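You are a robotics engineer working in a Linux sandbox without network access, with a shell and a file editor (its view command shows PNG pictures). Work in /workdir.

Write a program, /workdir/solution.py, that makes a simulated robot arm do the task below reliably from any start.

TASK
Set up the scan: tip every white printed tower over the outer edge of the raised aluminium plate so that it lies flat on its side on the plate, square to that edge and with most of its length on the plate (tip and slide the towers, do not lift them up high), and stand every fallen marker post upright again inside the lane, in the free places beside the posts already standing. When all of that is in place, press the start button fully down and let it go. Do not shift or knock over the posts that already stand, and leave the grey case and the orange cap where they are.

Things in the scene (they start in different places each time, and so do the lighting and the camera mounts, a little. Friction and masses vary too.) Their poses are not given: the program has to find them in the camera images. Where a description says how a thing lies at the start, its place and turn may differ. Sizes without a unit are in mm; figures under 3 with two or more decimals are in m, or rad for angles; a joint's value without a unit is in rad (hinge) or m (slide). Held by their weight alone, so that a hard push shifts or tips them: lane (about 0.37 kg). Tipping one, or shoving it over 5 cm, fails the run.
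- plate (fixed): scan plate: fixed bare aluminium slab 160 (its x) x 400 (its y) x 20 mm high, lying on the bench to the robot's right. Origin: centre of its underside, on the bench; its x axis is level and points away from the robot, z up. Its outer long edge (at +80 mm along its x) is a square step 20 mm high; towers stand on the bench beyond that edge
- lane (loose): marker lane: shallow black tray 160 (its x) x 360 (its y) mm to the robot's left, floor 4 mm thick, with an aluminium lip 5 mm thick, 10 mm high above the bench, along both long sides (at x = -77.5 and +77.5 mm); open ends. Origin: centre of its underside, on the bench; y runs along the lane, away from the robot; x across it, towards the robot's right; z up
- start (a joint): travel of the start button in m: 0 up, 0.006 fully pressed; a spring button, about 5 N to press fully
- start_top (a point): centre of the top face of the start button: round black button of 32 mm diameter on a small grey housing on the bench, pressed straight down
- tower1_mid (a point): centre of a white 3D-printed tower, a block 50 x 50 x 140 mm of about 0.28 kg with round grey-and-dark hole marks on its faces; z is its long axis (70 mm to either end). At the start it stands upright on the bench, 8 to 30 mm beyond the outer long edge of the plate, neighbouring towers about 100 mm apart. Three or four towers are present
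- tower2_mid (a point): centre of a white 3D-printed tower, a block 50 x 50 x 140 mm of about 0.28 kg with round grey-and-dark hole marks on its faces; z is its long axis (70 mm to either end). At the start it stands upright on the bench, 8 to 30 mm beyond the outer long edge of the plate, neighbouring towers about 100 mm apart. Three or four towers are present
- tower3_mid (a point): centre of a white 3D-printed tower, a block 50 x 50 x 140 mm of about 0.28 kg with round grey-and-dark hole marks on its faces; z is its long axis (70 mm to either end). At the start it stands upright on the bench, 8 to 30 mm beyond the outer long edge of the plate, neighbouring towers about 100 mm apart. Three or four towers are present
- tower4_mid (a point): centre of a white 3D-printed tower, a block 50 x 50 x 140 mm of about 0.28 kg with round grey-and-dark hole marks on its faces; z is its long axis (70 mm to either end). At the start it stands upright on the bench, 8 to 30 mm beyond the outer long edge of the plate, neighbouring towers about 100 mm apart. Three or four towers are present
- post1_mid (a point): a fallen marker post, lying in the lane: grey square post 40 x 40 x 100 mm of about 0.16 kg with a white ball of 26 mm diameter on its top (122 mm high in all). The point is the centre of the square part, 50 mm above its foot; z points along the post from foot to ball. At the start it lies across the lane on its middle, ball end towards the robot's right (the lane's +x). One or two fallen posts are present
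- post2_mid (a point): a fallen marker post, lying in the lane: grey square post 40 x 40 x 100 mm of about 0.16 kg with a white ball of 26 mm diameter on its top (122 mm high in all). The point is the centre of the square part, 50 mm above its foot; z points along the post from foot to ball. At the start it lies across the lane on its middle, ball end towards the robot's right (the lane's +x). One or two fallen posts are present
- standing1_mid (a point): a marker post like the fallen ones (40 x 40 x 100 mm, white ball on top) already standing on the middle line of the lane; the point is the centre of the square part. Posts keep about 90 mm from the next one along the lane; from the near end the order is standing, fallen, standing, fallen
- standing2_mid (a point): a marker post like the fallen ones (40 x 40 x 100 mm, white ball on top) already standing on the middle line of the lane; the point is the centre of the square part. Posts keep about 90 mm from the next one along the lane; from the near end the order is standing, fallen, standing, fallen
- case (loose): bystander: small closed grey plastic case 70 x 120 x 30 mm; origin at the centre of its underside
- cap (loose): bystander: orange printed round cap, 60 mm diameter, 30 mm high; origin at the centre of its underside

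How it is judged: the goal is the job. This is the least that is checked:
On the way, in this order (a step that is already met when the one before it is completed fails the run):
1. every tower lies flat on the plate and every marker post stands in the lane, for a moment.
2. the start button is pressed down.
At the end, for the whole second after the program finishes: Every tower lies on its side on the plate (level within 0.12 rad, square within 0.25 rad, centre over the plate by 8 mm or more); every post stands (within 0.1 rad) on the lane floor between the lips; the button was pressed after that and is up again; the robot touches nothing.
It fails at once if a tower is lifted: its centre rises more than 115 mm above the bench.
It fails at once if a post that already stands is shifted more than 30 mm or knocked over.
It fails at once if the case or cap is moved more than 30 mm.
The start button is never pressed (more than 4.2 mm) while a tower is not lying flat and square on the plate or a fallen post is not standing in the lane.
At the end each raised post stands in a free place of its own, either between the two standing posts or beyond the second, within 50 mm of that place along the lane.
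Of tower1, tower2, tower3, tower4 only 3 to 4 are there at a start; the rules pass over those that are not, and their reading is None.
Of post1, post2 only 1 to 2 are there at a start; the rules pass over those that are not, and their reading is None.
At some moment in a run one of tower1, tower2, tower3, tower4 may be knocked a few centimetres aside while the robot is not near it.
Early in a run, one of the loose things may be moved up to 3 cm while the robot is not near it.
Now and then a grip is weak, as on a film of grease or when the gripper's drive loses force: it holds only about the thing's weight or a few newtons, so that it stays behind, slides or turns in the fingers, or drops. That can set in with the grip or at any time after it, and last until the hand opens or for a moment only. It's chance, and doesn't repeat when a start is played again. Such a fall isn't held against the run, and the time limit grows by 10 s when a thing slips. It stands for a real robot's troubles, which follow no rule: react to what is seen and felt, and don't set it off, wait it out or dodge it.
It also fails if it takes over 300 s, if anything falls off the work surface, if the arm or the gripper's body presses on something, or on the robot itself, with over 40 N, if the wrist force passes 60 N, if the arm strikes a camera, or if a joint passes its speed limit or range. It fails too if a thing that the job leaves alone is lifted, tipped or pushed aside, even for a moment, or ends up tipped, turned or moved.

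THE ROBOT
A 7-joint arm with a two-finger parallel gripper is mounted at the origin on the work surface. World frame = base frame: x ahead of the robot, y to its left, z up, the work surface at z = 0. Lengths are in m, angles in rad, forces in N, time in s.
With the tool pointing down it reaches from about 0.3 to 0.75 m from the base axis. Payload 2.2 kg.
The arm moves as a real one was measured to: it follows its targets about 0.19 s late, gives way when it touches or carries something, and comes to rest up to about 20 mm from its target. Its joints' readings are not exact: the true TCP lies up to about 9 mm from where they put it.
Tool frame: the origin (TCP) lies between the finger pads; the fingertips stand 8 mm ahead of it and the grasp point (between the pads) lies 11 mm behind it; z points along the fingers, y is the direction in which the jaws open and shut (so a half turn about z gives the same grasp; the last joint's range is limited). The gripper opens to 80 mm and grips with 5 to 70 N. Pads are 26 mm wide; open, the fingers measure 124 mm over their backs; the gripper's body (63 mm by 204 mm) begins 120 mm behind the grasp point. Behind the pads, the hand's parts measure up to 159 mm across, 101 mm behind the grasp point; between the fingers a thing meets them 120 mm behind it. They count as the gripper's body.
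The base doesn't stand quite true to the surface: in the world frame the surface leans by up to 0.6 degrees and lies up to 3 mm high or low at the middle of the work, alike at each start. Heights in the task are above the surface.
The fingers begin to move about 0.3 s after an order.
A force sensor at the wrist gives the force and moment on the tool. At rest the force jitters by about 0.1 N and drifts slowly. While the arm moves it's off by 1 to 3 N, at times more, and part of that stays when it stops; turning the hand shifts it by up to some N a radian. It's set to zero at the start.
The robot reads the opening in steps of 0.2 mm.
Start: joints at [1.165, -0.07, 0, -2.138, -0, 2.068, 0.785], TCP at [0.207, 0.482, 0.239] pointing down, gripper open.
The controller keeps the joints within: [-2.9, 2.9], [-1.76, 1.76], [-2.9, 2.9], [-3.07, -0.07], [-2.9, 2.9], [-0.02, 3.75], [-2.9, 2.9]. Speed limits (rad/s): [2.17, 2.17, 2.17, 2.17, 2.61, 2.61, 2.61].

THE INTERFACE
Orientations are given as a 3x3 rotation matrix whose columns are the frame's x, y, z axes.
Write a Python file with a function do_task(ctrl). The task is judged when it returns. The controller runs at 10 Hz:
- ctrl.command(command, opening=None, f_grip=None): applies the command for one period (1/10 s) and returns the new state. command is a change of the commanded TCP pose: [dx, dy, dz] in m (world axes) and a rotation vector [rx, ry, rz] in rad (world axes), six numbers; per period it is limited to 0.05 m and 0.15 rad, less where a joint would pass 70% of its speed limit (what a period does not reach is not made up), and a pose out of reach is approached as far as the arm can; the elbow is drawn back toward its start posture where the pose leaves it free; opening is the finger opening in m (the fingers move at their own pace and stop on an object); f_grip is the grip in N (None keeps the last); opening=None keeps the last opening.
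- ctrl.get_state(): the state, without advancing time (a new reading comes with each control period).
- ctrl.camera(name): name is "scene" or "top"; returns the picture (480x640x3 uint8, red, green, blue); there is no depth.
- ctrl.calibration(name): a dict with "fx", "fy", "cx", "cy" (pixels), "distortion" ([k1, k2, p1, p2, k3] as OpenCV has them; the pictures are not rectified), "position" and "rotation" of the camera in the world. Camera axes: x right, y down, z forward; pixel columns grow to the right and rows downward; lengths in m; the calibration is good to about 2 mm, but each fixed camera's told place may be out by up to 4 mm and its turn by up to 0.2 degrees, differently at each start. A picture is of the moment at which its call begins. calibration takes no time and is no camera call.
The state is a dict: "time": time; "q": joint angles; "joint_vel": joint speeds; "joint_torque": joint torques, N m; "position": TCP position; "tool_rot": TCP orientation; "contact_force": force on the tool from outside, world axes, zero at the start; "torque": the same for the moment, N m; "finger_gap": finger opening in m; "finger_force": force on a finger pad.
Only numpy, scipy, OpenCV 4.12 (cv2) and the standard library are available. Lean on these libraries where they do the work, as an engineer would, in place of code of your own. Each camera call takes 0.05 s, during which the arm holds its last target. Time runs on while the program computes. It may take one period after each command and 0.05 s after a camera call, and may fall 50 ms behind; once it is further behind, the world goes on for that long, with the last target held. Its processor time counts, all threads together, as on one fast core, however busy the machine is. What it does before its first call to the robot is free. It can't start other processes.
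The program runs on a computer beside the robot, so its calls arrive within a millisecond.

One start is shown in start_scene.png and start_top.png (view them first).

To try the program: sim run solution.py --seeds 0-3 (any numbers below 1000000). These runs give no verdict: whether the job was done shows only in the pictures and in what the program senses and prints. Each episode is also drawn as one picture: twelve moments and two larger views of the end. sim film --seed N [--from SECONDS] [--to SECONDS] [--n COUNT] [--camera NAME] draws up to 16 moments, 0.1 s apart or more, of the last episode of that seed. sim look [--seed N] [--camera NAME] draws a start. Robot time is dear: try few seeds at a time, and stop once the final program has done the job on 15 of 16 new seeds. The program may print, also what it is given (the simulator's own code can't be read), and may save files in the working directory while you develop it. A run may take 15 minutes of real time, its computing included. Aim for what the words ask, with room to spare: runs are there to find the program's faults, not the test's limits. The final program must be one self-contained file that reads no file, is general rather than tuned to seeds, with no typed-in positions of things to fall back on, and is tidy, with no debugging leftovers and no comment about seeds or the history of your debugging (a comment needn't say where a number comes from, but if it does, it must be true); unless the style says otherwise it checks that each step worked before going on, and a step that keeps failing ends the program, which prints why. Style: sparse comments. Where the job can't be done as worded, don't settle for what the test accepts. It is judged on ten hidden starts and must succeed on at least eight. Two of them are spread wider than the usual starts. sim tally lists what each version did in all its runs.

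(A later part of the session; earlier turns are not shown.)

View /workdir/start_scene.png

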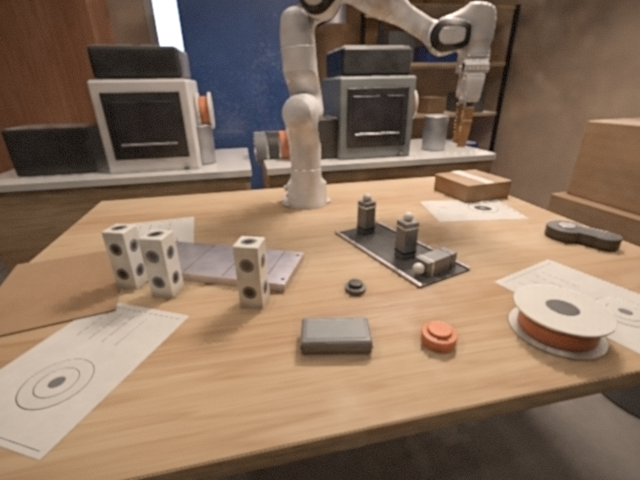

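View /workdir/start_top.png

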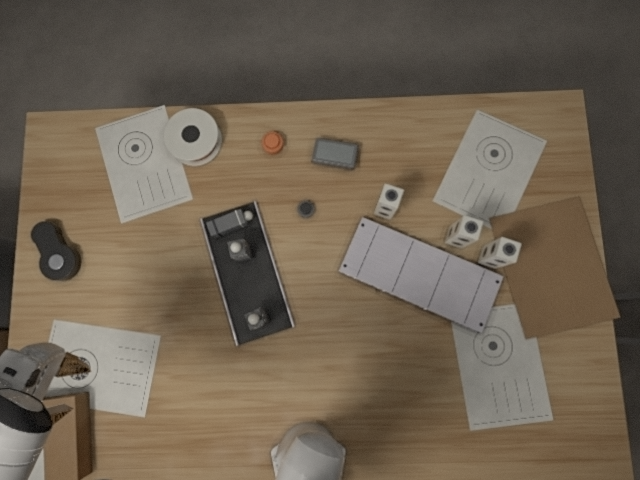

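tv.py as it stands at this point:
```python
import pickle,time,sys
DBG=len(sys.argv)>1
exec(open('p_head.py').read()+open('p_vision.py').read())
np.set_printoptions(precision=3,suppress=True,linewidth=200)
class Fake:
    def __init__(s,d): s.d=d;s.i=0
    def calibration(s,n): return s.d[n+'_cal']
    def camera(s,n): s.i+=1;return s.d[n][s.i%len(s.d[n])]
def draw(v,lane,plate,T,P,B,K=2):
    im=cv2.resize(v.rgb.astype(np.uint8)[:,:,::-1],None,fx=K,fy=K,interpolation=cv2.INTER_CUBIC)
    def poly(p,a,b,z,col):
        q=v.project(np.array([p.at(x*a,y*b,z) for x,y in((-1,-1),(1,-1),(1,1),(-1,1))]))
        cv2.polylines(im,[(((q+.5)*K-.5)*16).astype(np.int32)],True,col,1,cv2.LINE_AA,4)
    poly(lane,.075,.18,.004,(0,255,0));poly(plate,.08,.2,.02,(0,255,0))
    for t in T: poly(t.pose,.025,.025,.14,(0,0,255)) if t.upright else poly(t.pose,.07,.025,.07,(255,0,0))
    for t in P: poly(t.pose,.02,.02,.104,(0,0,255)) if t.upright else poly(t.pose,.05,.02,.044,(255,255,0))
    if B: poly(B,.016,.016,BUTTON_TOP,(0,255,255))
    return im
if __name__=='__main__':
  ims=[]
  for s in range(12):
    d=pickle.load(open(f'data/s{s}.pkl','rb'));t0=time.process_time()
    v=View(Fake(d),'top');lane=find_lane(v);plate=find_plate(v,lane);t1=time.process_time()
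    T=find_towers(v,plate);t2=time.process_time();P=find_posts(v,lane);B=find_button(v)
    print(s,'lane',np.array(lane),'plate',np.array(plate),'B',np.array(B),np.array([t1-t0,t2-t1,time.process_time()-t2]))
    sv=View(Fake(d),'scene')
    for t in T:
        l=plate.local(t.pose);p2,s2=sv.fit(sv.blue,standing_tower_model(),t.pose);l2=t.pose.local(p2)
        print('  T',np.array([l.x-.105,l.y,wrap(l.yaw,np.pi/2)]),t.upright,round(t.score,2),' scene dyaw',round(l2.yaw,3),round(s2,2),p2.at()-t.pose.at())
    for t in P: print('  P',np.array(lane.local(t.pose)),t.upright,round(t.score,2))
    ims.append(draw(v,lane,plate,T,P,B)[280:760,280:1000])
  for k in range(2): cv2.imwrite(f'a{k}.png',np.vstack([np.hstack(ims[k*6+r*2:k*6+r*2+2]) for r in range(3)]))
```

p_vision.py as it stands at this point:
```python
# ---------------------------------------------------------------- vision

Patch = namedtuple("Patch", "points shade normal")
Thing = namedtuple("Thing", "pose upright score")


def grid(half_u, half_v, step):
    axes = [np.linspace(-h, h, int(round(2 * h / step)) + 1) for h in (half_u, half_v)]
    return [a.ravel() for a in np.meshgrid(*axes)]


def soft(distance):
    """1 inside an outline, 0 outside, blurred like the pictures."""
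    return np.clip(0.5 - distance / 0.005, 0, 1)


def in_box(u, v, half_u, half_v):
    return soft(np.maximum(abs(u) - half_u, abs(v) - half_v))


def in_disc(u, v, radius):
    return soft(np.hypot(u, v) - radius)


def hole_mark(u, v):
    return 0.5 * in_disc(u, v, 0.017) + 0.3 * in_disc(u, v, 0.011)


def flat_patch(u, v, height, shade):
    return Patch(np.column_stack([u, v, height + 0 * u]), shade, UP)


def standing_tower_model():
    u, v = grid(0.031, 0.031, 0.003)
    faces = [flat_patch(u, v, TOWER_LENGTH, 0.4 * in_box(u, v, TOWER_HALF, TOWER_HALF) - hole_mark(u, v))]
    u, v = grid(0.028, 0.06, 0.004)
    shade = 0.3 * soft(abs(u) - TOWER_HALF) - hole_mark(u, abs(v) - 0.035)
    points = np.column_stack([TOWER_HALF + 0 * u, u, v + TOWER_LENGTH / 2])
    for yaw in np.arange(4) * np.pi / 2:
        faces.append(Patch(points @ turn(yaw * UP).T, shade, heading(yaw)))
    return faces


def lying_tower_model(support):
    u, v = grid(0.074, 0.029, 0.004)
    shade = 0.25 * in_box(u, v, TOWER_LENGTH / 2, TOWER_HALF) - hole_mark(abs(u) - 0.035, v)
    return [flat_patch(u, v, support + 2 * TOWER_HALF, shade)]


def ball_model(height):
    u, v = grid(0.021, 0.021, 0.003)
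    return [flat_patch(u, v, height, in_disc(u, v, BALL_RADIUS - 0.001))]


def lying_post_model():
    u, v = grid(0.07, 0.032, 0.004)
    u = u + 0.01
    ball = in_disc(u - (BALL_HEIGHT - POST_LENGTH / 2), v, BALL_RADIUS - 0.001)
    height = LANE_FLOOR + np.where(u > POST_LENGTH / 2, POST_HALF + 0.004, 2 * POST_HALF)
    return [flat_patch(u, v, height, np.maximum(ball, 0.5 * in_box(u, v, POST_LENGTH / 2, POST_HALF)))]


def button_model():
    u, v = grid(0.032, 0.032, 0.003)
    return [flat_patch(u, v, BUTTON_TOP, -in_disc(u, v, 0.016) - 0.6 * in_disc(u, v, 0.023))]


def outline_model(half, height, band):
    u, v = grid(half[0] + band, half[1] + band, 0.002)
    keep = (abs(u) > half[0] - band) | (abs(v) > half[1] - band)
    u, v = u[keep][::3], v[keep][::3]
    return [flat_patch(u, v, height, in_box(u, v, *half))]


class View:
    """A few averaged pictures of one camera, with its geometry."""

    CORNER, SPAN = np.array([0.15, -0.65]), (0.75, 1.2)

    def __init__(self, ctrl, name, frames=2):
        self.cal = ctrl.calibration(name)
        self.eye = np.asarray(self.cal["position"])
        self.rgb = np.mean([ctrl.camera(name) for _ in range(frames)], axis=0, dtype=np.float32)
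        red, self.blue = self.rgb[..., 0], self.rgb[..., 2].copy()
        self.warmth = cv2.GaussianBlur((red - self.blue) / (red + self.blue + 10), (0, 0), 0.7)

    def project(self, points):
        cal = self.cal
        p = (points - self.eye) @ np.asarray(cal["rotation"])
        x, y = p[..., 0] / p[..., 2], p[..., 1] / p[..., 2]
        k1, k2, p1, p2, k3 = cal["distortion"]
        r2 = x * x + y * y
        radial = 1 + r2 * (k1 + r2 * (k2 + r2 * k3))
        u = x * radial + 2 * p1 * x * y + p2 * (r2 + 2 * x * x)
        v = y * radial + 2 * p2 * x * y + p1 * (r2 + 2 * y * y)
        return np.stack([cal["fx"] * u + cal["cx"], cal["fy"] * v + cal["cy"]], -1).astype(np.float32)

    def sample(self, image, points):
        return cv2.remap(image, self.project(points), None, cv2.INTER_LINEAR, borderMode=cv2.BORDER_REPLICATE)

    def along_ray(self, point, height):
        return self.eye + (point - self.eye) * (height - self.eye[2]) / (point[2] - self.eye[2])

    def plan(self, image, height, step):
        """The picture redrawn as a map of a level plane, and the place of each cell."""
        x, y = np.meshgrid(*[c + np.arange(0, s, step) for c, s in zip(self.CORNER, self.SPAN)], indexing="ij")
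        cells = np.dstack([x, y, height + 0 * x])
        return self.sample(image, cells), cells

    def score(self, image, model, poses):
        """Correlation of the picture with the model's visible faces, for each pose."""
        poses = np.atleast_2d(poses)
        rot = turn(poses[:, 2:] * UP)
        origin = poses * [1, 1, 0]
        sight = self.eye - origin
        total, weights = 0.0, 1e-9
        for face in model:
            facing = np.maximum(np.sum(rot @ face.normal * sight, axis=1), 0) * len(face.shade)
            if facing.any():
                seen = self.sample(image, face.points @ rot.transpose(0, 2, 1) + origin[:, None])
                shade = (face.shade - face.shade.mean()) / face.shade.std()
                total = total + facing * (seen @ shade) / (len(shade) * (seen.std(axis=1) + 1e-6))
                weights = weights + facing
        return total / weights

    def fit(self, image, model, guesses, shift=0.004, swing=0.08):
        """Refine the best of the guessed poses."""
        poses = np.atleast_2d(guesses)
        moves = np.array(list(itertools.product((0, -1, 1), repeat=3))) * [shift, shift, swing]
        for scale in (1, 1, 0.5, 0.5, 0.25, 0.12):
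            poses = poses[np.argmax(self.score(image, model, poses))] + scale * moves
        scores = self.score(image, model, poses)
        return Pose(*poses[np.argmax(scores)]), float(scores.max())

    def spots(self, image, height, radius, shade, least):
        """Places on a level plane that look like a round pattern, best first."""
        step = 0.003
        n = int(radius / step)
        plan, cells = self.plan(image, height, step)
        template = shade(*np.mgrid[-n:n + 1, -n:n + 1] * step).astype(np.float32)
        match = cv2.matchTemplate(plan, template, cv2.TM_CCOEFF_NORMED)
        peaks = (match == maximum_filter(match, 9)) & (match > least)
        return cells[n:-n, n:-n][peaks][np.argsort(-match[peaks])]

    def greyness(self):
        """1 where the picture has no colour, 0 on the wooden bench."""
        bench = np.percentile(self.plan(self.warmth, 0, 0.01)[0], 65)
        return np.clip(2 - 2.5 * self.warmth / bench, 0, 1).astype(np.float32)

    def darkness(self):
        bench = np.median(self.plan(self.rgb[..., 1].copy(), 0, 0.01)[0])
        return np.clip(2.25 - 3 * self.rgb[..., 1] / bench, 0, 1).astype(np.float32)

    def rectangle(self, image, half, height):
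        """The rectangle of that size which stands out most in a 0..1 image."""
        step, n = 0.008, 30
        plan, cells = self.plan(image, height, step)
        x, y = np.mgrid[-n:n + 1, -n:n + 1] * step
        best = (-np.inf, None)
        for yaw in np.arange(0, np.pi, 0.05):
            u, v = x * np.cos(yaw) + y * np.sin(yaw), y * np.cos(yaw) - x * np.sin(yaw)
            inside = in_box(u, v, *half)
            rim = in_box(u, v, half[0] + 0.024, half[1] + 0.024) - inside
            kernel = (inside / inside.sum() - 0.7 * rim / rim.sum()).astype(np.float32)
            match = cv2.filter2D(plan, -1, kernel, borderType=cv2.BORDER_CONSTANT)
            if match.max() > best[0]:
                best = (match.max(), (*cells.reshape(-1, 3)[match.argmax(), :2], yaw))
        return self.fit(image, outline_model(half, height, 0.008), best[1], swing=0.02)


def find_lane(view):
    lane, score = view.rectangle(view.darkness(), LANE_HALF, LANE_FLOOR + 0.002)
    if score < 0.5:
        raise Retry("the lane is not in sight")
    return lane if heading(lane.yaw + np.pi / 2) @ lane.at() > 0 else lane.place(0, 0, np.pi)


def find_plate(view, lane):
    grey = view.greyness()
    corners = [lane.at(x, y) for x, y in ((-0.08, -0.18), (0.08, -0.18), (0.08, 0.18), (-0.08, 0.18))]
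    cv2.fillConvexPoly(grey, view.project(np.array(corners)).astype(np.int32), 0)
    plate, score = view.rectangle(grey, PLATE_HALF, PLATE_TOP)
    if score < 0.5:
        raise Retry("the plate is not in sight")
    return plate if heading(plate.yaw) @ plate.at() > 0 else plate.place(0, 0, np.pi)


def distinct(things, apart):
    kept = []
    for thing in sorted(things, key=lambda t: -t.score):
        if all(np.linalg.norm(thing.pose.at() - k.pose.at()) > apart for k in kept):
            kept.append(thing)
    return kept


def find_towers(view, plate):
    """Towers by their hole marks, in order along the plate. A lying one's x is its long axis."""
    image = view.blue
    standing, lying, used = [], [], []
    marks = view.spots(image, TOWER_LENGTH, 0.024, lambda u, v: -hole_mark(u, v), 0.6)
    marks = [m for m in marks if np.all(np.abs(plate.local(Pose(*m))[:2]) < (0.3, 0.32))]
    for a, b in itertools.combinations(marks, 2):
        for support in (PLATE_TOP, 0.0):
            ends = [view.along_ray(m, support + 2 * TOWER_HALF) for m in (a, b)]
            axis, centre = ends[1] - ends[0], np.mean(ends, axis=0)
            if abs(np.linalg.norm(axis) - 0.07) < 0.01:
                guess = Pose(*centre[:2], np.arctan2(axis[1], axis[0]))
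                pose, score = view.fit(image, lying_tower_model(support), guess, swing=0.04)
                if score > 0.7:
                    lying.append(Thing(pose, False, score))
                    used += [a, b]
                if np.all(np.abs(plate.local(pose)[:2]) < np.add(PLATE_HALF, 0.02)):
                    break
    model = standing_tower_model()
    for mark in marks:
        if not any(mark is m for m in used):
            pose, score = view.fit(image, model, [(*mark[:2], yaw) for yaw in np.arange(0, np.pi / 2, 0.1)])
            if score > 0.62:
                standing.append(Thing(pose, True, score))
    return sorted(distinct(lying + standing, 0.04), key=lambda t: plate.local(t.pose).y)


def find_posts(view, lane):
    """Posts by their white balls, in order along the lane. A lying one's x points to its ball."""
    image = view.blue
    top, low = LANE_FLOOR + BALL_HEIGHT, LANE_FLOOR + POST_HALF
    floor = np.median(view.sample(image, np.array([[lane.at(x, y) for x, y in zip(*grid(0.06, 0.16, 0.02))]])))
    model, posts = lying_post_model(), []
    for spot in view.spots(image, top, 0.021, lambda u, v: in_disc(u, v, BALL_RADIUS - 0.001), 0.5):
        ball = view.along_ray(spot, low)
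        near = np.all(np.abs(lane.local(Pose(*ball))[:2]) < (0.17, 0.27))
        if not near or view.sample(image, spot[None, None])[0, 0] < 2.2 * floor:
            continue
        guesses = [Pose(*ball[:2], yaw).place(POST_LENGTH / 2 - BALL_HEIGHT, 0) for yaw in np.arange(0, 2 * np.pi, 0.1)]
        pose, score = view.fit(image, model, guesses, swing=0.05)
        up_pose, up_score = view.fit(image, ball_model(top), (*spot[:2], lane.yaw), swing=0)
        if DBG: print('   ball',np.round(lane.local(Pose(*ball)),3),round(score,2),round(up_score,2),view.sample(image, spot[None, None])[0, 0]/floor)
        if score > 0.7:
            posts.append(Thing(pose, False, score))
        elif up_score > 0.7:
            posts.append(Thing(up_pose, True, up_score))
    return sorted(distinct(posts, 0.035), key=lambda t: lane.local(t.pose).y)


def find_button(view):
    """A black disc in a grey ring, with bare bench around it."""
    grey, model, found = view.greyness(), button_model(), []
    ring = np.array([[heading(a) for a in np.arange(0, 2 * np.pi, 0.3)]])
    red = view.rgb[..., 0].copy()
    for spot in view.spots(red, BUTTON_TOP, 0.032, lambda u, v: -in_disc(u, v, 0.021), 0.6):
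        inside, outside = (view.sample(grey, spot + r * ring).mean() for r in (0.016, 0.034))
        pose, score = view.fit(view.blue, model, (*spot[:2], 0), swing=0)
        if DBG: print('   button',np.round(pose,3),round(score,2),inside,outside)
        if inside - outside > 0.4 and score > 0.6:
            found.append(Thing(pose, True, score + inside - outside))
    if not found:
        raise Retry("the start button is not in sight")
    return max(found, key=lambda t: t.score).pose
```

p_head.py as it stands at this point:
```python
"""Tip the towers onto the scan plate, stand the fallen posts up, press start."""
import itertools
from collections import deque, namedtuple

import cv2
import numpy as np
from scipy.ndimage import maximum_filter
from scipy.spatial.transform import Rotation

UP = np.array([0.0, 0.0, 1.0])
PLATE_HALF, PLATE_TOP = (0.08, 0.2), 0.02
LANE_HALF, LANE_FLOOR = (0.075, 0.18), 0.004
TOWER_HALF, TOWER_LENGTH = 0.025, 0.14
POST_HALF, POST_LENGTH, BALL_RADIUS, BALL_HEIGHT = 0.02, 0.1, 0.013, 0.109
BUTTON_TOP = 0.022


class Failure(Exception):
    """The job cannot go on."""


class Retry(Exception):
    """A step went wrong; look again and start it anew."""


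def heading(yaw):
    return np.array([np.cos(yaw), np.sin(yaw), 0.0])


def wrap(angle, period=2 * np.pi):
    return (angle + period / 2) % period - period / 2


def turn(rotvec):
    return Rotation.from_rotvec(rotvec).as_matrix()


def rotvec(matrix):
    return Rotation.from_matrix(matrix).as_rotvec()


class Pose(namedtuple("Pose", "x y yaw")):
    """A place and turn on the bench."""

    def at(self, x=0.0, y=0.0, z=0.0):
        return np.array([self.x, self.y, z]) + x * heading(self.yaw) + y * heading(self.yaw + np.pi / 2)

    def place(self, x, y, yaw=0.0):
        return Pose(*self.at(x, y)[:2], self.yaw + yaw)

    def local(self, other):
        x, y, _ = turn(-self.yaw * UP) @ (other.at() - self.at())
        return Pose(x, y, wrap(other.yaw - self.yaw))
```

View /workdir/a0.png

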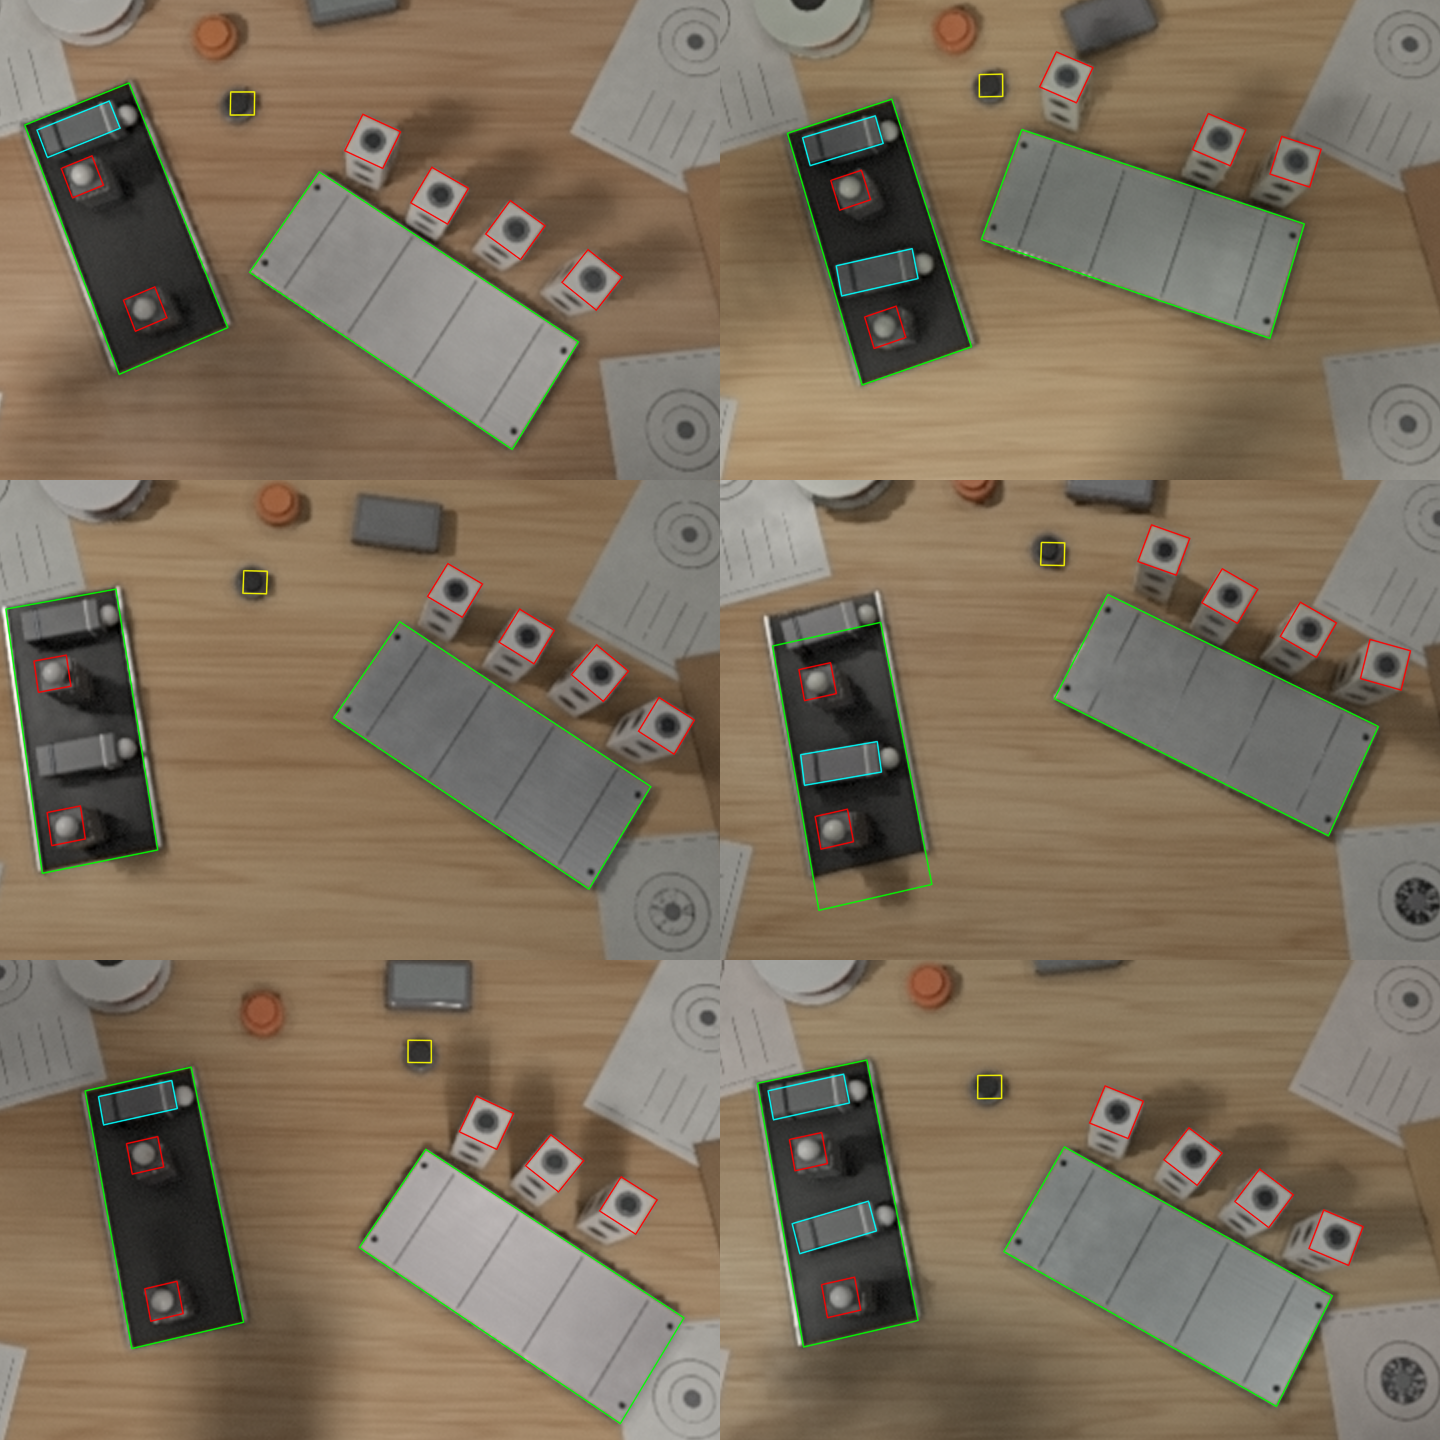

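```bash
cd /workdir; cat > tex.py <<'E'
exec(open('tv.py').read().split("if __name__")[0])
tops=[];sides=[];sc=[];posts=[];btn=[];bs=[]
for s in range(12):
    d=pickle.load(open(f'data/s{s}.pkl','rb'))
    v=View(Fake(d),'top');lane=find_lane(v);plate=find_plate(v,lane);sv=View(Fake(d),'scene')
    U,V=np.meshgrid(np.arange(-50,50)*.001,np.arange(-90,90)*.001)
    def face(v,o,a,b):
        z=v.sample(v.blue,o+U[...,None]*a+V[...,None]*b);return (z-z.mean())/z.std()
    for t in find_towers(v,plate):
        p=Pose(t.pose.x,t.pose.y,plate.yaw+wrap(t.pose.yaw-plate.yaw,np.pi/2));X,Y=heading(p.yaw),heading(p.yaw+np.pi/2)
        tops.append(face(v,p.at(z=.14),Y,-X));sides.append(face(v,p.at(-.025,0,.07),Y,-UP))
        p,_=sv.fit(sv.blue,standing_tower_model(),p);sc.append(face(sv,p.at(.025,0,.07),Y,-UP))
    for t in find_posts(v,lane):
        if not t.upright: posts.append(face(v,t.pose.at(z=.044),heading(t.pose.yaw+np.pi/2),heading(t.pose.yaw)))
    b=find_button(v);btn.append(face(v,b.at(z=BUTTON_TOP),heading(-np.pi/2),heading(np.pi)));bs.append(face(sv,b.at(z=BUTTON_TOP),heading(np.pi/2),-UP))
o=np.hstack([cv2.normalize(np.mean(a,0),None,0,255,cv2.NORM_MINMAX) for a in(tops,sides,sc,posts,btn,bs)]).astype(np.uint8)
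o=cv2.resize(o,None,fx=3,fy=3,interpolation=cv2.INTER_CUBIC);o=cv2.cvtColor(o,cv2.COLOR_GRAY2BGR)
o[::30,::30]=(0,255,0);o[1::30,::30]=(0,255,0);o[::30,1::30]=(0,255,0);o[270,:]=(0,0,255)
cv2.imwrite('a.png',o)
print(np.mean(tops,0)[90,50:80].round(1));print(np.mean(sides,0)[20:160:2,50].round(1));print(np.mean(sc,0)[20:160:2,50].round(1))
E
python3 tex.py
```

View /workdir/a.png

```text
[-1.4 -1.4 -1.5 -1.5 -1.5 -1.5 -1.4 -1.3 -1.1 -0.9 -0.6 -0.4 -0.1  0.1  0.4  0.8  1.3  1.6  1.8  1.9  1.9  1.9  1.7  1.5  1.1  0.7  0.4  0.  -0.2 -0.3]
[ 1.8  1.7  1.6  1.5  1.5  1.4  1.4  1.3  1.2  1.   0.9  0.6  0.4  0.1 -0.1 -0.4 -0.6 -0.8 -0.9 -0.9 -0.9 -0.8 -0.6 -0.3 -0.1  0.2  0.4  0.7  0.9  1.   1.2  1.3  1.3  1.3  1.3  1.3  1.3  1.2  1.
  0.9  0.7  0.5  0.2 -0.  -0.3 -0.5 -0.8 -1.  -1.1 -1.2 -1.1 -1.1 -1.  -0.8 -0.6 -0.4 -0.2 -0.   0.1  0.2  0.2  0.3  0.2  0.2  0.1 -0.  -0.2 -0.3 -0.5 -0.7]
[ 1.6  0.8  0.1 -0.2 -0.3 -0.2 -0.2 -0.2 -0.2 -0.1 -0.1 -0.1 -0.3 -0.6 -1.  -1.3 -1.6 -1.7 -1.8 -1.8 -1.8 -1.8 -1.8 -1.7 -1.6 -1.4 -1.1 -0.8 -0.4 -0.2 -0.1 -0.1 -0.1 -0.1 -0.2 -0.2 -0.2 -0.2 -0.1
 -0.1 -0.1 -0.2 -0.3 -0.6 -1.  -1.3 -1.6 -1.8 -2.  -2.  -2.1 -2.1 -2.  -2.  -1.8 -1.6 -1.4 -1.  -0.6 -0.4 -0.3 -0.4 -0.5 -0.6 -0.7 -0.8 -0.9 -1.  -1.1 -1.2]
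```

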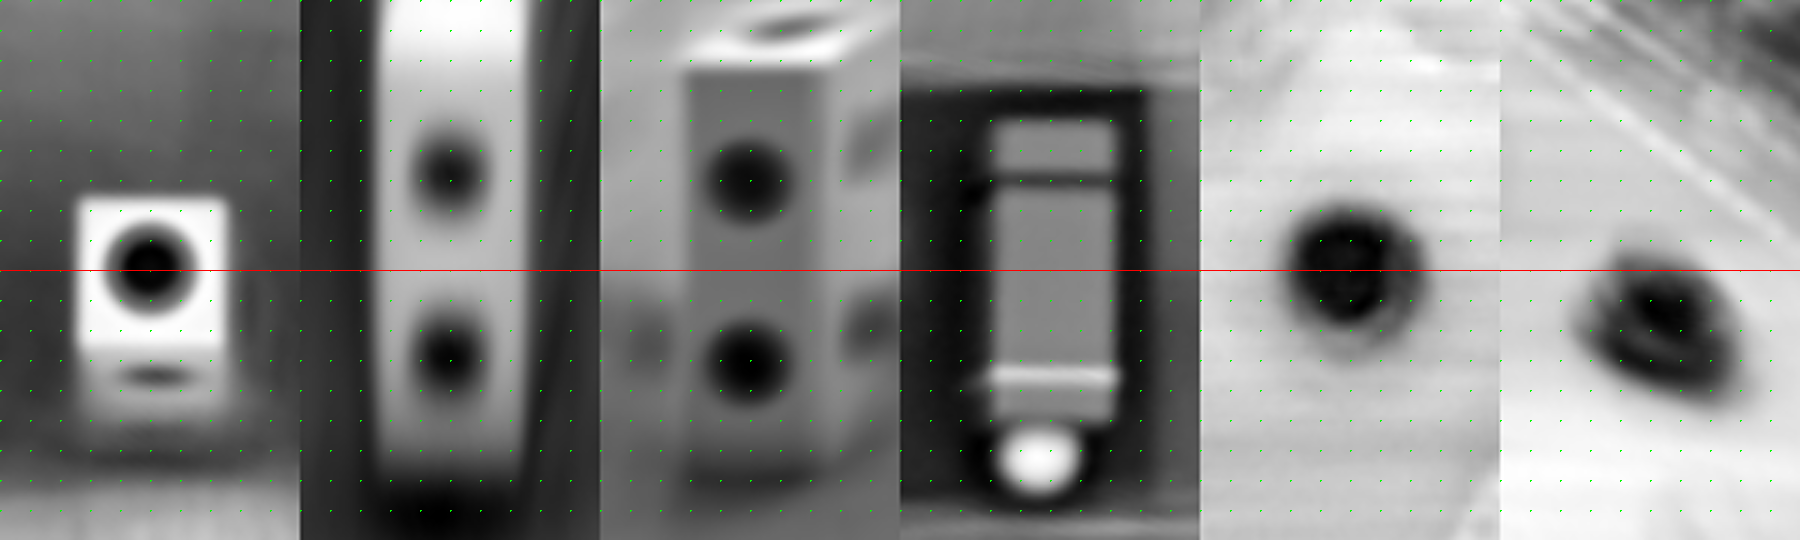

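```bash
cd /workdir; python3 - <<'E'
s=open('p_vision.py').read()
s=s.replace("0.5 * in_disc(u, v, 0.017) + 0.3 * in_disc(u, v, 0.011)","0.5 * in_disc(u, v, 0.015) + 0.3 * in_disc(u, v, 0.0095)")
s=s.replace("hole_mark(u, abs(v) - 0.035)","hole_mark(u, abs(v) - MARK_OFFSET)").replace("hole_mark(abs(u) - 0.035, v)","hole_mark(abs(u) - MARK_OFFSET, v)").replace("- 0.07) < 0.01","- 2 * MARK_OFFSET) < 0.009")
s=s.replace("u, v = grid(0.028, 0.06, 0.004)","u, v = grid(0.028, 0.052, 0.004)")
s=s.replace("""    return [flat_patch(u, v, height, np.maximum(ball, 0.5 * in_box(u, v, POST_LENGTH / 2, POST_HALF)))]""","""    bands = 0.45 + 0.3 * soft(abs(u - 0.035) - 0.002) - 0.25 * soft(abs(u + 0.03) - 0.002)
    return [flat_patch(u, v, height, np.maximum(ball, bands * in_box(u, v, POST_LENGTH / 2, POST_HALF)))]""")
s=s.replace("u, v = grid(0.07, 0.032, 0.004)\n    u = u + 0.01","u, v = grid(0.066, 0.03, 0.003)\n    u = u + 0.008")
s=s.replace("view.rectangle(view.darkness(), LANE_HALF, LANE_FLOOR + 0.002)","view.rectangle(view.greyness() * (1 + view.darkness()) / 2, LANE_HALF, LANE_FLOOR + 0.002)")
s=s.replace("in_disc(u, v, BALL_RADIUS - 0.001), 0.5):","in_disc(u, v, BALL_RADIUS - 0.001), 0.25):").replace("view.spots(image, top, 0.021,","view.spots(image, top, 0.016,")
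s=s.replace("< 2.2 * floor","< 1.5 * floor")
s=s.replace("""        pose, score = view.fit(image, model, guesses, swing=0.05)
""","""        if view.score(image, model, guesses).max() < 0.4 and view.score(image, ball_model(top), (*spot[:2], 0)) < 0.5:
            continue
        pose, score = view.fit(image, model, guesses, swing=0.05)
""")
s=s.replace("if DBG: print('   ball'","if DBG and max(score,up_score)>.55: print('   ball'").replace("if DBG: print('   button'","if DBG and inside-outside>.25 and score>.55: print('   button'")
open('p_vision.py','w').write(s)
s=open('p_head.py').read()
s=s.replace("TOWER_HALF, TOWER_LENGTH = 0.025, 0.14","TOWER_HALF, TOWER_LENGTH, MARK_OFFSET = 0.025, 0.14, 0.0305").replace("BUTTON_TOP = 0.022","BUTTON_TOP = 0.015").replace("(0.075, 0.18)","(0.078, 0.18)")
open('p_head.py','w').write(s)
E
python3 tv.py 1
```

```text
   ball [-0.013 -0.12   1.193] 0.58 0.95 2.627705
   ball [-0.028  0.077  1.193] 0.6 0.89 3.6281166
   ball [0.057 0.129 1.193] 0.91 0.61 3.1891732
   ball [0.114 0.02  1.193] 0.59 0.51 1.6984273
   ball [-0.122 -0.07   1.193] 0.45 0.56 2.4075873
   ball [-0.048  0.131  1.193] 0.67 0.43 2.044233
   ball [-0.155 -0.081  1.193] 0.55 0.31 2.2976165
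   ball [-0.088  0.177  1.193] 0.55 0.36 3.004054
   button [0.683 0.087 0.   ] 0.86 0.90493464 0.0
0 lane [0.524 0.242 5.114] plate [ 0.409 -0.138  5.689] B [0.683 0.087 0.   ] [0.239 0.084 0.771]
  T [ 0.025 -0.154 -0.117] True 0.79  scene dyaw 0.01 0.57 [-0.013 -0.004  0.   ]
  T [ 0.025 -0.049 -0.057] True 0.79  scene dyaw -0.03 0.64 [-0.013 -0.003  0.   ]
  T [0.01  0.047 0.043] True 0.78  scene dyaw 0.0 0.63 [-0.013 -0.002  0.   ]
  T [0.022 0.149 0.154] True 0.8  scene dyaw 0.0 0.61 [-0.013 -0.     0.   ]
  P [ 0.003 -0.134  0.   ] True 0.95
  P [-0.01   0.047  0.   ] True 0.89
  P [-0.001  0.128 -0.02 ] False 0.91
   ball [-0.023 -0.113  1.281] 0.45 0.88 3.257857
   ball [-0.015  0.078  1.281] 0.59 0.89 3.602641
   ball [ 0.049 -0.051  1.281] 0.94 0.81 3.2605329
   ball [0.059 0.136 1.281] 0.91 0.7 3.2640264
   ball [0.136 0.258 1.281] 0.45 0.65 2.6370924
   ball [-0.168 -0.015  1.281] 0.28 0.57 2.2059512
   ball [0.099 0.27  1.281] 0.31 0.55 2.5545137
   ball [0.137 0.189 1.281] 0.57 0.51 2.5193315
   ball [ 0.158 -0.25   1.281] 0.56 0.42 2.9654746
   ball [-0.052 -0.046  1.281] 0.67 0.35 1.9142004
   ball [-0.052 -0.025  1.281] 0.66 0.29 1.8194071
   ball [ 0.167 -0.022  1.281] 0.59 0.31 2.773435
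   button [0.713 0.061 0.   ] 0.89 0.9595626 0.0
   button [0.679 0.206 0.   ] 0.66 0.6758967 0.3820046
1 lane [0.499 0.213 5.027] plate [ 0.503 -0.142  5.932] B [0.713 0.061 0.   ] [0.186 0.061 0.747]
  T [ 0.016 -0.146  0.001] True 0.82  scene dyaw -0.01 0.69 [ 0.006 -0.008  0.   ]
  T [ 0.012 -0.05  -0.09 ] True 0.82  scene dyaw 0.07 0.79 [ 0.008 -0.008  0.   ]
  T [ 0.027  0.153 -0.089] True 0.8  scene dyaw -0.03 0.4 [ 0.005 -0.011  0.   ]
  P [-0.008 -0.124  0.   ] True 0.88
  P [-0.008 -0.045 -0.096] False 0.94
  P [0.001 0.053 0.   ] True 0.89
  P [ 0.     0.139 -0.045] False 0.91
   ball [-0.024  0.072  1.383] 0.44 0.85 2.7459428
   ball [-0.035 -0.131  1.383] 0.58 0.88 2.6943982
   ball [ 0.056 -0.048  1.383] 0.85 0.53 2.4230466
   ball [-0.047 -0.036  1.383] 0.67 0.5 1.9456618
   ball [0.059 0.134 1.383] 0.8 0.49 2.4179437
   ball [-0.102  0.065  1.383] 0.57 0.43 1.5467243
   ball [-0.015  0.13   1.383] 0.56 0.35 1.7900431
   ball [0.104 0.034 1.383] 0.61 0.34 1.6040822
   ball [0.151 0.021 1.383] 0.6 0.28 1.6146592
   button [0.686 0.075 0.   ] 0.86 0.9028651 0.006011669
2 lane [0.489 0.302 4.924] plate [ 0.458 -0.247  5.707] B [0.686 0.075 0.   ] [0.186 0.088 0.736]
  T [ 0.018 -0.148  0.015] True 0.75  scene dyaw 0.01 0.67 [-0.005  0.001  0.   ]
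  T [ 0.028 -0.047 -0.125] True 0.81  scene dyaw -0.03 0.72 [-0.006  0.002  0.   ]
  T [0.016 0.051 0.035] True 0.83  scene dyaw 0.01 0.75 [-0.005  0.     0.   ]
  T [0.015 0.156 0.046] True 0.88  scene dyaw 0.01 0.76 [-0.006 -0.     0.   ]
  P [-0.011 -0.14   0.   ] True 0.88
  P [-0.002 -0.048 -0.011] False 0.85
  P [-0.001  0.048  0.   ] True 0.85
  P [0.002 0.132 0.026] False 0.8
   ball [-0.034 -0.129  1.353] 0.54 0.87 2.921824
   ball [-0.021  0.072  1.353] 0.49 0.85 3.192358
   ball [ 0.056 -0.051  1.353] 0.91 0.72 2.8650596
   ball [ 0.067 -0.26   1.353] 0.48 0.57 1.9033312
   ball [ 0.115 -0.135  1.353] 0.6 0.54 2.1244285
   ball [ 0.143 -0.142  1.353] 0.58 0.5 2.118509
   ball [-0.104  0.086  1.353] 0.55 0.48 2.136665
   ball [0.114 0.009 1.353] 0.64 0.37 1.9728527
   ball [-0.024 -0.037  1.353] 0.64 0.43 1.980405
   ball [-0.05  -0.034  1.353] 0.68 0.34 2.0338423
   ball [0.058 0.146 1.353] 0.79 0.33 2.920436
   ball [-0.042  0.147  1.353] 0.64 0.46 2.4343975
   ball [-0.136  0.09   1.353] 0.56 0.44 2.0994754
   button [ 0.704 -0.001  0.   ] 0.82 0.9222962 0.0017958324
3 lane [0.456 0.272 4.954] plate [ 0.489 -0.224  5.839] B [ 0.704 -0.001  0.   ] [0.186 0.105 0.735]
  T [ 0.018 -0.149  0.173] True 0.75  scene dyaw 0.07 0.7 [-0.005  0.002  0.   ]
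  T [ 0.015 -0.047 -0.076] True 0.81  scene dyaw -0.11 0.67 [-0.003  0.003  0.   ]
  T [ 0.01   0.055 -0.087] True 0.85  scene dyaw 0.05 0.72 [-0.002  0.003  0.   ]
  T [0.027 0.152 0.113] True 0.9  scene dyaw 0.13 0.77 [-0.002  0.002  0.   ]
  P [-0.011 -0.133  0.   ] True 0.87
  P [-0.004 -0.048 -0.061] False 0.91
  P [0.001 0.05  0.   ] True 0.85
  P [0.001 0.138 0.102] False 0.79
   ball [-0.021 -0.122  1.348] 0.5 0.91 3.9447658
   ball [-0.008  0.076  1.348] 0.57 0.93 3.2375681
   ball [0.059 0.142 1.348] 0.93 0.76 3.726499
   ball [-0.104 -0.158  1.348] 0.35 0.56 2.893876
   ball [-0.048  0.143  1.348] 0.6 0.43 1.8372306
   ball [-0.127  0.216  1.348] 0.57 0.27 3.3941944
   button [ 0.707 -0.132  0.   ] 0.9 0.835788 0.00039098243
4 lane [0.484 0.213 4.959] plate [ 0.391 -0.263  5.702] B [ 0.707 -0.132  0.   ] [0.186 0.071 0.578]
  T [ 0.027 -0.046 -0.009] True 0.8  scene dyaw -0.07 0.54 [-0.012  0.     0.   ]
  T [ 0.022  0.054 -0.089] True 0.76  scene dyaw -0.18 0.47 [-0.009  0.003  0.   ]
  T [0.018 0.149 0.131] True 0.77  scene dyaw 0.01 0.37 [-0.008  0.001  0.   ]
  P [-0.003 -0.131  0.   ] True 0.91
  P [0.008 0.053 0.   ] True 0.93
  P [ 0.001  0.142 -0.015] False 0.93
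   ball [-0.015 -0.129  1.388] 0.52 0.95 2.7004154
   ball [-0.023  0.068  1.388] 0.51 0.91 2.9294205
   ball [0.057 0.134 1.388] 0.91 0.69 2.642832
   ball [ 0.06  -0.039  1.388] 0.92 0.59 2.7132432
   ball [-0.104 -0.127  1.388] 0.41 0.58 2.0881488
   ball [-0.045 -0.05   1.388] 0.67 0.45 1.8299568
   ball [-0.044 -0.033  1.388] 0.67 0.46 1.8084282
   ball [-0.049  0.133  1.388] 0.62 0.36 1.6762891
   ball [ 0.142 -0.029  1.388] 0.59 0.32 1.6965988
   button [0.642 0.052 0.   ] 0.87 0.90820074 0.0
5 lane [0.493 0.256 4.919] plate [ 0.388 -0.18   5.757] B [0.642 0.052 0.   ] [0.188 0.11  0.647]
  T [ 0.017 -0.145  0.106] True 0.8  scene dyaw -0.01 0.67 [-0.006 -0.003  0.   ]
  T [ 0.016 -0.049 -0.155] True 0.8  scene dyaw -0.03 0.78 [-0.005 -0.003  0.   ]
  T [ 0.019  0.049 -0.154] True 0.83  scene dyaw -0.03 0.77 [-0.004 -0.002  0.   ]
  T [0.022 0.155 0.116] True 0.84  scene dyaw 0.21 0.67 [-0.002 -0.     0.   ]
  P [ 0.006 -0.137  0.   ] True 0.95
  P [ 0.002 -0.042  0.05 ] False 0.92
  P [-0.003  0.047  0.   ] True 0.91
  P [-0.004  0.135 -0.006] False 0.91
   ball [-0.019  0.073  1.301] 0.56 0.9 2.6209059
   ball [-0.023 -0.13   1.301] 0.48 0.86 3.3607345
   ball [0.055 0.148 1.301] 0.86 0.8 2.5650377
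   ball [ 0.064 -0.054  1.301] 0.92 0.76 2.9811625
   ball [ 0.11  -0.16   1.301] 0.39 0.6 2.0343516
   ball [-0.02  -0.222  1.301] 0.45 0.58 2.3296227
   ball [-0.169 -0.153  1.301] 0.43 0.56 2.3636317
   ball [-0.042 -0.036  1.301] 0.63 0.47 1.9856695
   ball [-0.041 -0.056  1.301] 0.64 0.45 1.966396
   ball [-0.102 -0.112  1.301] 0.6 0.46 2.3611498
   ball [-0.051  0.136  1.301] 0.57 0.41 1.7309601
   ball [-0.143 -0.09   1.301] 0.6 0.4 2.4358969
   ball [-0.165 -0.083  1.301] 0.62 0.34 2.3810256
   ball [-0.161 -0.115  1.301] 0.58 0.27 2.3377848
   ball [-0.159  0.159  1.301] 0.57 0.34 2.3998837
   button [0.651 0.025 0.   ] 0.9 0.9278679 0.0
6 lane [0.537 0.19  5.007] plate [ 0.504 -0.208  5.782] B [0.651 0.025 0.   ] [0.169 0.055 0.735]
  T [ 0.01  -0.145  0.041] True 0.74  scene dyaw -0.15 0.62 [-0.006  0.005  0.   ]
  T [ 0.011 -0.052 -0.019] True 0.75  scene dyaw -0.03 0.55 [-0.004  0.002  0.   ]
  T [ 0.021  0.048 -0.009] True 0.82  scene dyaw 0.15 0.42 [-0.003 -0.001  0.   ]
  T [0.023 0.152 0.141] True 0.83  scene dyaw -0.03 0.34 [-0.001  0.002  0.   ]
  P [-0.009 -0.139  0.   ] True 0.86
  P [ 0.004 -0.052 -0.044] False 0.92
  P [-0.003  0.046  0.   ] True 0.9
  P [-0.005  0.139  0.124] False 0.86
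   ball [-0.001 -0.122  1.163] 0.54 0.92 3.2954893
   ball [-0.018  0.068  1.163] 0.54 0.9 3.1323893
   ball [0.052 0.15  1.163] 0.79 0.57 3.0611663
   ball [0.149 0.213 1.163] 0.6 0.51 2.1873276
   ball [-0.107  0.084  1.163] 0.58 0.5 1.8992506
   ball [ 0.105 -0.231  1.163] 0.62 0.44 1.9614482
   ball [-0.166  0.111  1.163] 0.55 0.38 1.9012109
   ball [ 0.079 -0.212  1.163] 0.63 0.37 1.9553019
   ball [-0.049  0.14   1.163] 0.57 0.43 1.9925265
   button [ 0.603 -0.049  0.   ] 0.86 0.8635173 0.015528985
7 lane [0.501 0.111 5.144] plate [ 0.493 -0.31   5.747] B [ 0.603 -0.049  0.   ] [0.169 0.096 0.692]
  T [ 0.029 -0.047  0.126] True 0.72  scene dyaw 0.07 0.79 [-0.009  0.001  0.   ]
  T [ 0.014  0.047 -0.174] True 0.84  scene dyaw -0.03 0.82 [-0.007  0.002  0.   ]
  T [0.011 0.151 0.076] True 0.9  scene dyaw 0.09 0.86 [-0.005  0.001  0.   ]
  P [ 0.002 -0.132  0.   ] True 0.92
  P [-0.01   0.045  0.   ] True 0.9
  P [-0.006  0.143  0.118] False 0.79
   ball [-0.014  0.056  1.293] 0.48 0.84 3.5275037
   ball [-0.003 -0.141  1.293] 0.42 0.85 3.6524038
   ball [ 0.055 -0.061  1.293] 0.94 0.65 3.351373
   ball [0.068 0.122 1.293] 0.85 0.68 3.3801653
   ball [-0.04   0.146  1.293] 0.61 0.45 2.2157648
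   ball [-0.047 -0.039  1.293] 0.68 0.45 2.1955924
   ball [-0.042  0.129  1.293] 0.61 0.41 2.1293876
   ball [-0.048 -0.055  1.293] 0.68 0.42 2.106294
   ball [0.042 0.137 1.293] 0.65 0.39 2.3952835
   ball [-0.012  0.127  1.293] 0.56 0.39 2.1269884
   ball [0.036 0.119 1.293] 0.64 0.41 3.0414555
   ball [-0.165 -0.026  1.293] 0.56 0.25 2.2192304
   button [0.703 0.011 0.   ] 0.88 0.99234724 0.0
   button [0.643 0.093 0.   ] 0.58 0.77066964 0.42612273
8 lane [0.474 0.101 5.014] plate [ 0.423 -0.274  5.887] B [0.703 0.011 0.   ] [0.196 0.048 0.758]
  T [ 0.014 -0.154 -0.054] True 0.8  scene dyaw 0.13 0.58 [0. 0. 0.]
  T [ 0.015 -0.05   0.006] True 0.78  scene dyaw 0.09 0.59 [0.002 0.002 0.   ]
  T [ 0.026  0.046 -0.085] True 0.82  scene dyaw 0.06 0.68 [0.003 0.002 0.   ]
  T [ 0.01   0.146 -0.025] True 0.78  scene dyaw 0.06 0.68 [0.006 0.002 0.   ]
  P [ 0.004 -0.142  0.   ] True 0.85
  P [-0.003 -0.054 -0.127] False 0.94
  P [-0.006  0.037  0.   ] True 0.84
  P [ 0.004  0.127 -0.12 ] False 0.85
   ball [-0.006 -0.127  1.138] 0.45 0.89 3.13338
   ball [-0.015  0.076  1.138] 0.52 0.83 3.316554
   ball [ 0.053 -0.051  1.138] 0.92 0.66 2.9965236
   ball [0.054 0.122 1.138] 0.88 0.62 2.926746
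   ball [-0.137 -0.048  1.138] 0.58 0.46 2.3416939
   ball [-0.052  0.134  1.138] 0.69 0.42 2.1359725
   ball [-0.052 -0.029  1.138] 0.68 0.39 2.1023169
   ball [-0.104 -0.061  1.138] 0.62 0.43 2.2676532
   ball [-0.026 -0.049  1.138] 0.56 0.42 2.0355783
   ball [0.114 0.096 1.138] 0.57 0.36 1.7475141
   button [0.703 0.034 0.   ] 0.86 0.8866497 0.0
   button [0.711 0.244 0.   ] 0.6 0.7457653 0.42310253
9 lane [0.545 0.227 5.169] plate [ 0.512 -0.212  5.884] B [0.703 0.034 0.   ] [0.19  0.103 0.71 ]
  T [ 0.01  -0.146  0.039] True 0.8  scene dyaw 0.04 0.72 [-0.011 -0.001  0.   ]
  T [ 0.015 -0.046  0.019] True 0.79  scene dyaw 0.08 0.7 [-0.01  -0.001  0.   ]
  T [0.015 0.055 0.098] True 0.79  scene dyaw 0.07 0.67 [-0.01  -0.001  0.   ]
  T [0.026 0.156 0.038] True 0.81  scene dyaw 0.14 0.69 [-0.01  0.    0.  ]
  P [ 0.005 -0.141  0.   ] True 0.89
  P [-0.008 -0.047 -0.069] False 0.92
  P [-0.004  0.047  0.   ] True 0.83
  P [-0.005  0.126 -0.075] False 0.88
   ball [-0.004  0.065  1.163] 0.51 0.9 3.7520692
   ball [-0.017 -0.126  1.163] 0.47 0.92 3.5068293
   ball [0.062 0.123 1.163] 0.91 0.72 3.4635274
   ball [ 0.051 -0.047  1.163] 0.95 0.77 3.093923
   ball [ 0.11  -0.174  1.163] 0.51 0.62 2.1798198
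   ball [ 0.026 -0.039  1.163] 0.57 0.46 2.6245127
   ball [-0.046  0.13   1.163] 0.64 0.42 2.1048684
   ball [-0.015  0.127  1.163] 0.56 0.41 2.1068978
   ball [-0.05  -0.043  1.163] 0.63 0.38 1.7064987
   ball [ 0.155 -0.077  1.163] 0.57 0.3 2.8966594
   button [0.674 0.048 0.   ] 0.88 0.765603 0.0
10 lane [0.541 0.185 5.144] plate [ 0.47  -0.169  5.722] B [0.674 0.048 0.   ] [0.193 0.082 0.719]
  T [ 0.02  -0.147  0.12 ] True 0.84  scene dyaw -0.05 0.73 [-0.003  0.003  0.   ]
  T [ 0.012 -0.046  0.12 ] True 0.81  scene dyaw -0.03 0.78 [-0.002  0.003  0.   ]
  T [0.013 0.054 0.121] True 0.81  scene dyaw 0.03 0.73 [-0.001  0.003  0.   ]
  T [0.019 0.149 0.04 ] True 0.78  scene dyaw 0.05 0.68 [-0.001  0.004  0.   ]
  P [-0.005 -0.138  0.   ] True 0.92
  P [-0.007 -0.052  0.037] False 0.95
  P [0.005 0.04  0.   ] True 0.9
  P [ 0.002  0.126 -0.069] False 0.91
   ball [-0.027  0.068  1.358] 0.61 0.91 4.371026
   ball [-0.012 -0.132  1.358] 0.44 0.91 3.8125386
   ball [ 0.061 -0.063  1.358] 0.94 0.78 4.253819
   ball [-0.128 -0.197  1.358] 0.31 0.57 1.9566345
   ball [-0.047 -0.04   1.358] 0.59 0.44 2.044101
   ball [-0.048 -0.06   1.358] 0.59 0.43 2.012451
   ball [ 0.17  -0.082  1.358] 0.59 0.32 2.4772787
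   button [0.647 0.059 0.   ] 0.88 0.8529715 0.0
11 lane [0.534 0.252 4.949] plate [ 0.51  -0.24   5.692] B [0.647 0.059 0.   ] [0.187 0.091 0.703]
  T [ 0.023 -0.152  0.07 ] True 0.79  scene dyaw 0.01 0.64 [-0.005 -0.004  0.   ]
  T [ 0.022 -0.05   0.001] True 0.8  scene dyaw 0.03 0.69 [-0.003 -0.003  0.   ]
  T [0.028 0.048 0.01 ] True 0.83  scene dyaw 0.17 0.59 [-0.001 -0.005  0.   ]
  P [ 0.008 -0.144  0.   ] True 0.91
  P [ 0.002 -0.057 -0.086] False 0.94
  P [-0.008  0.044  0.   ] True 0.91
```

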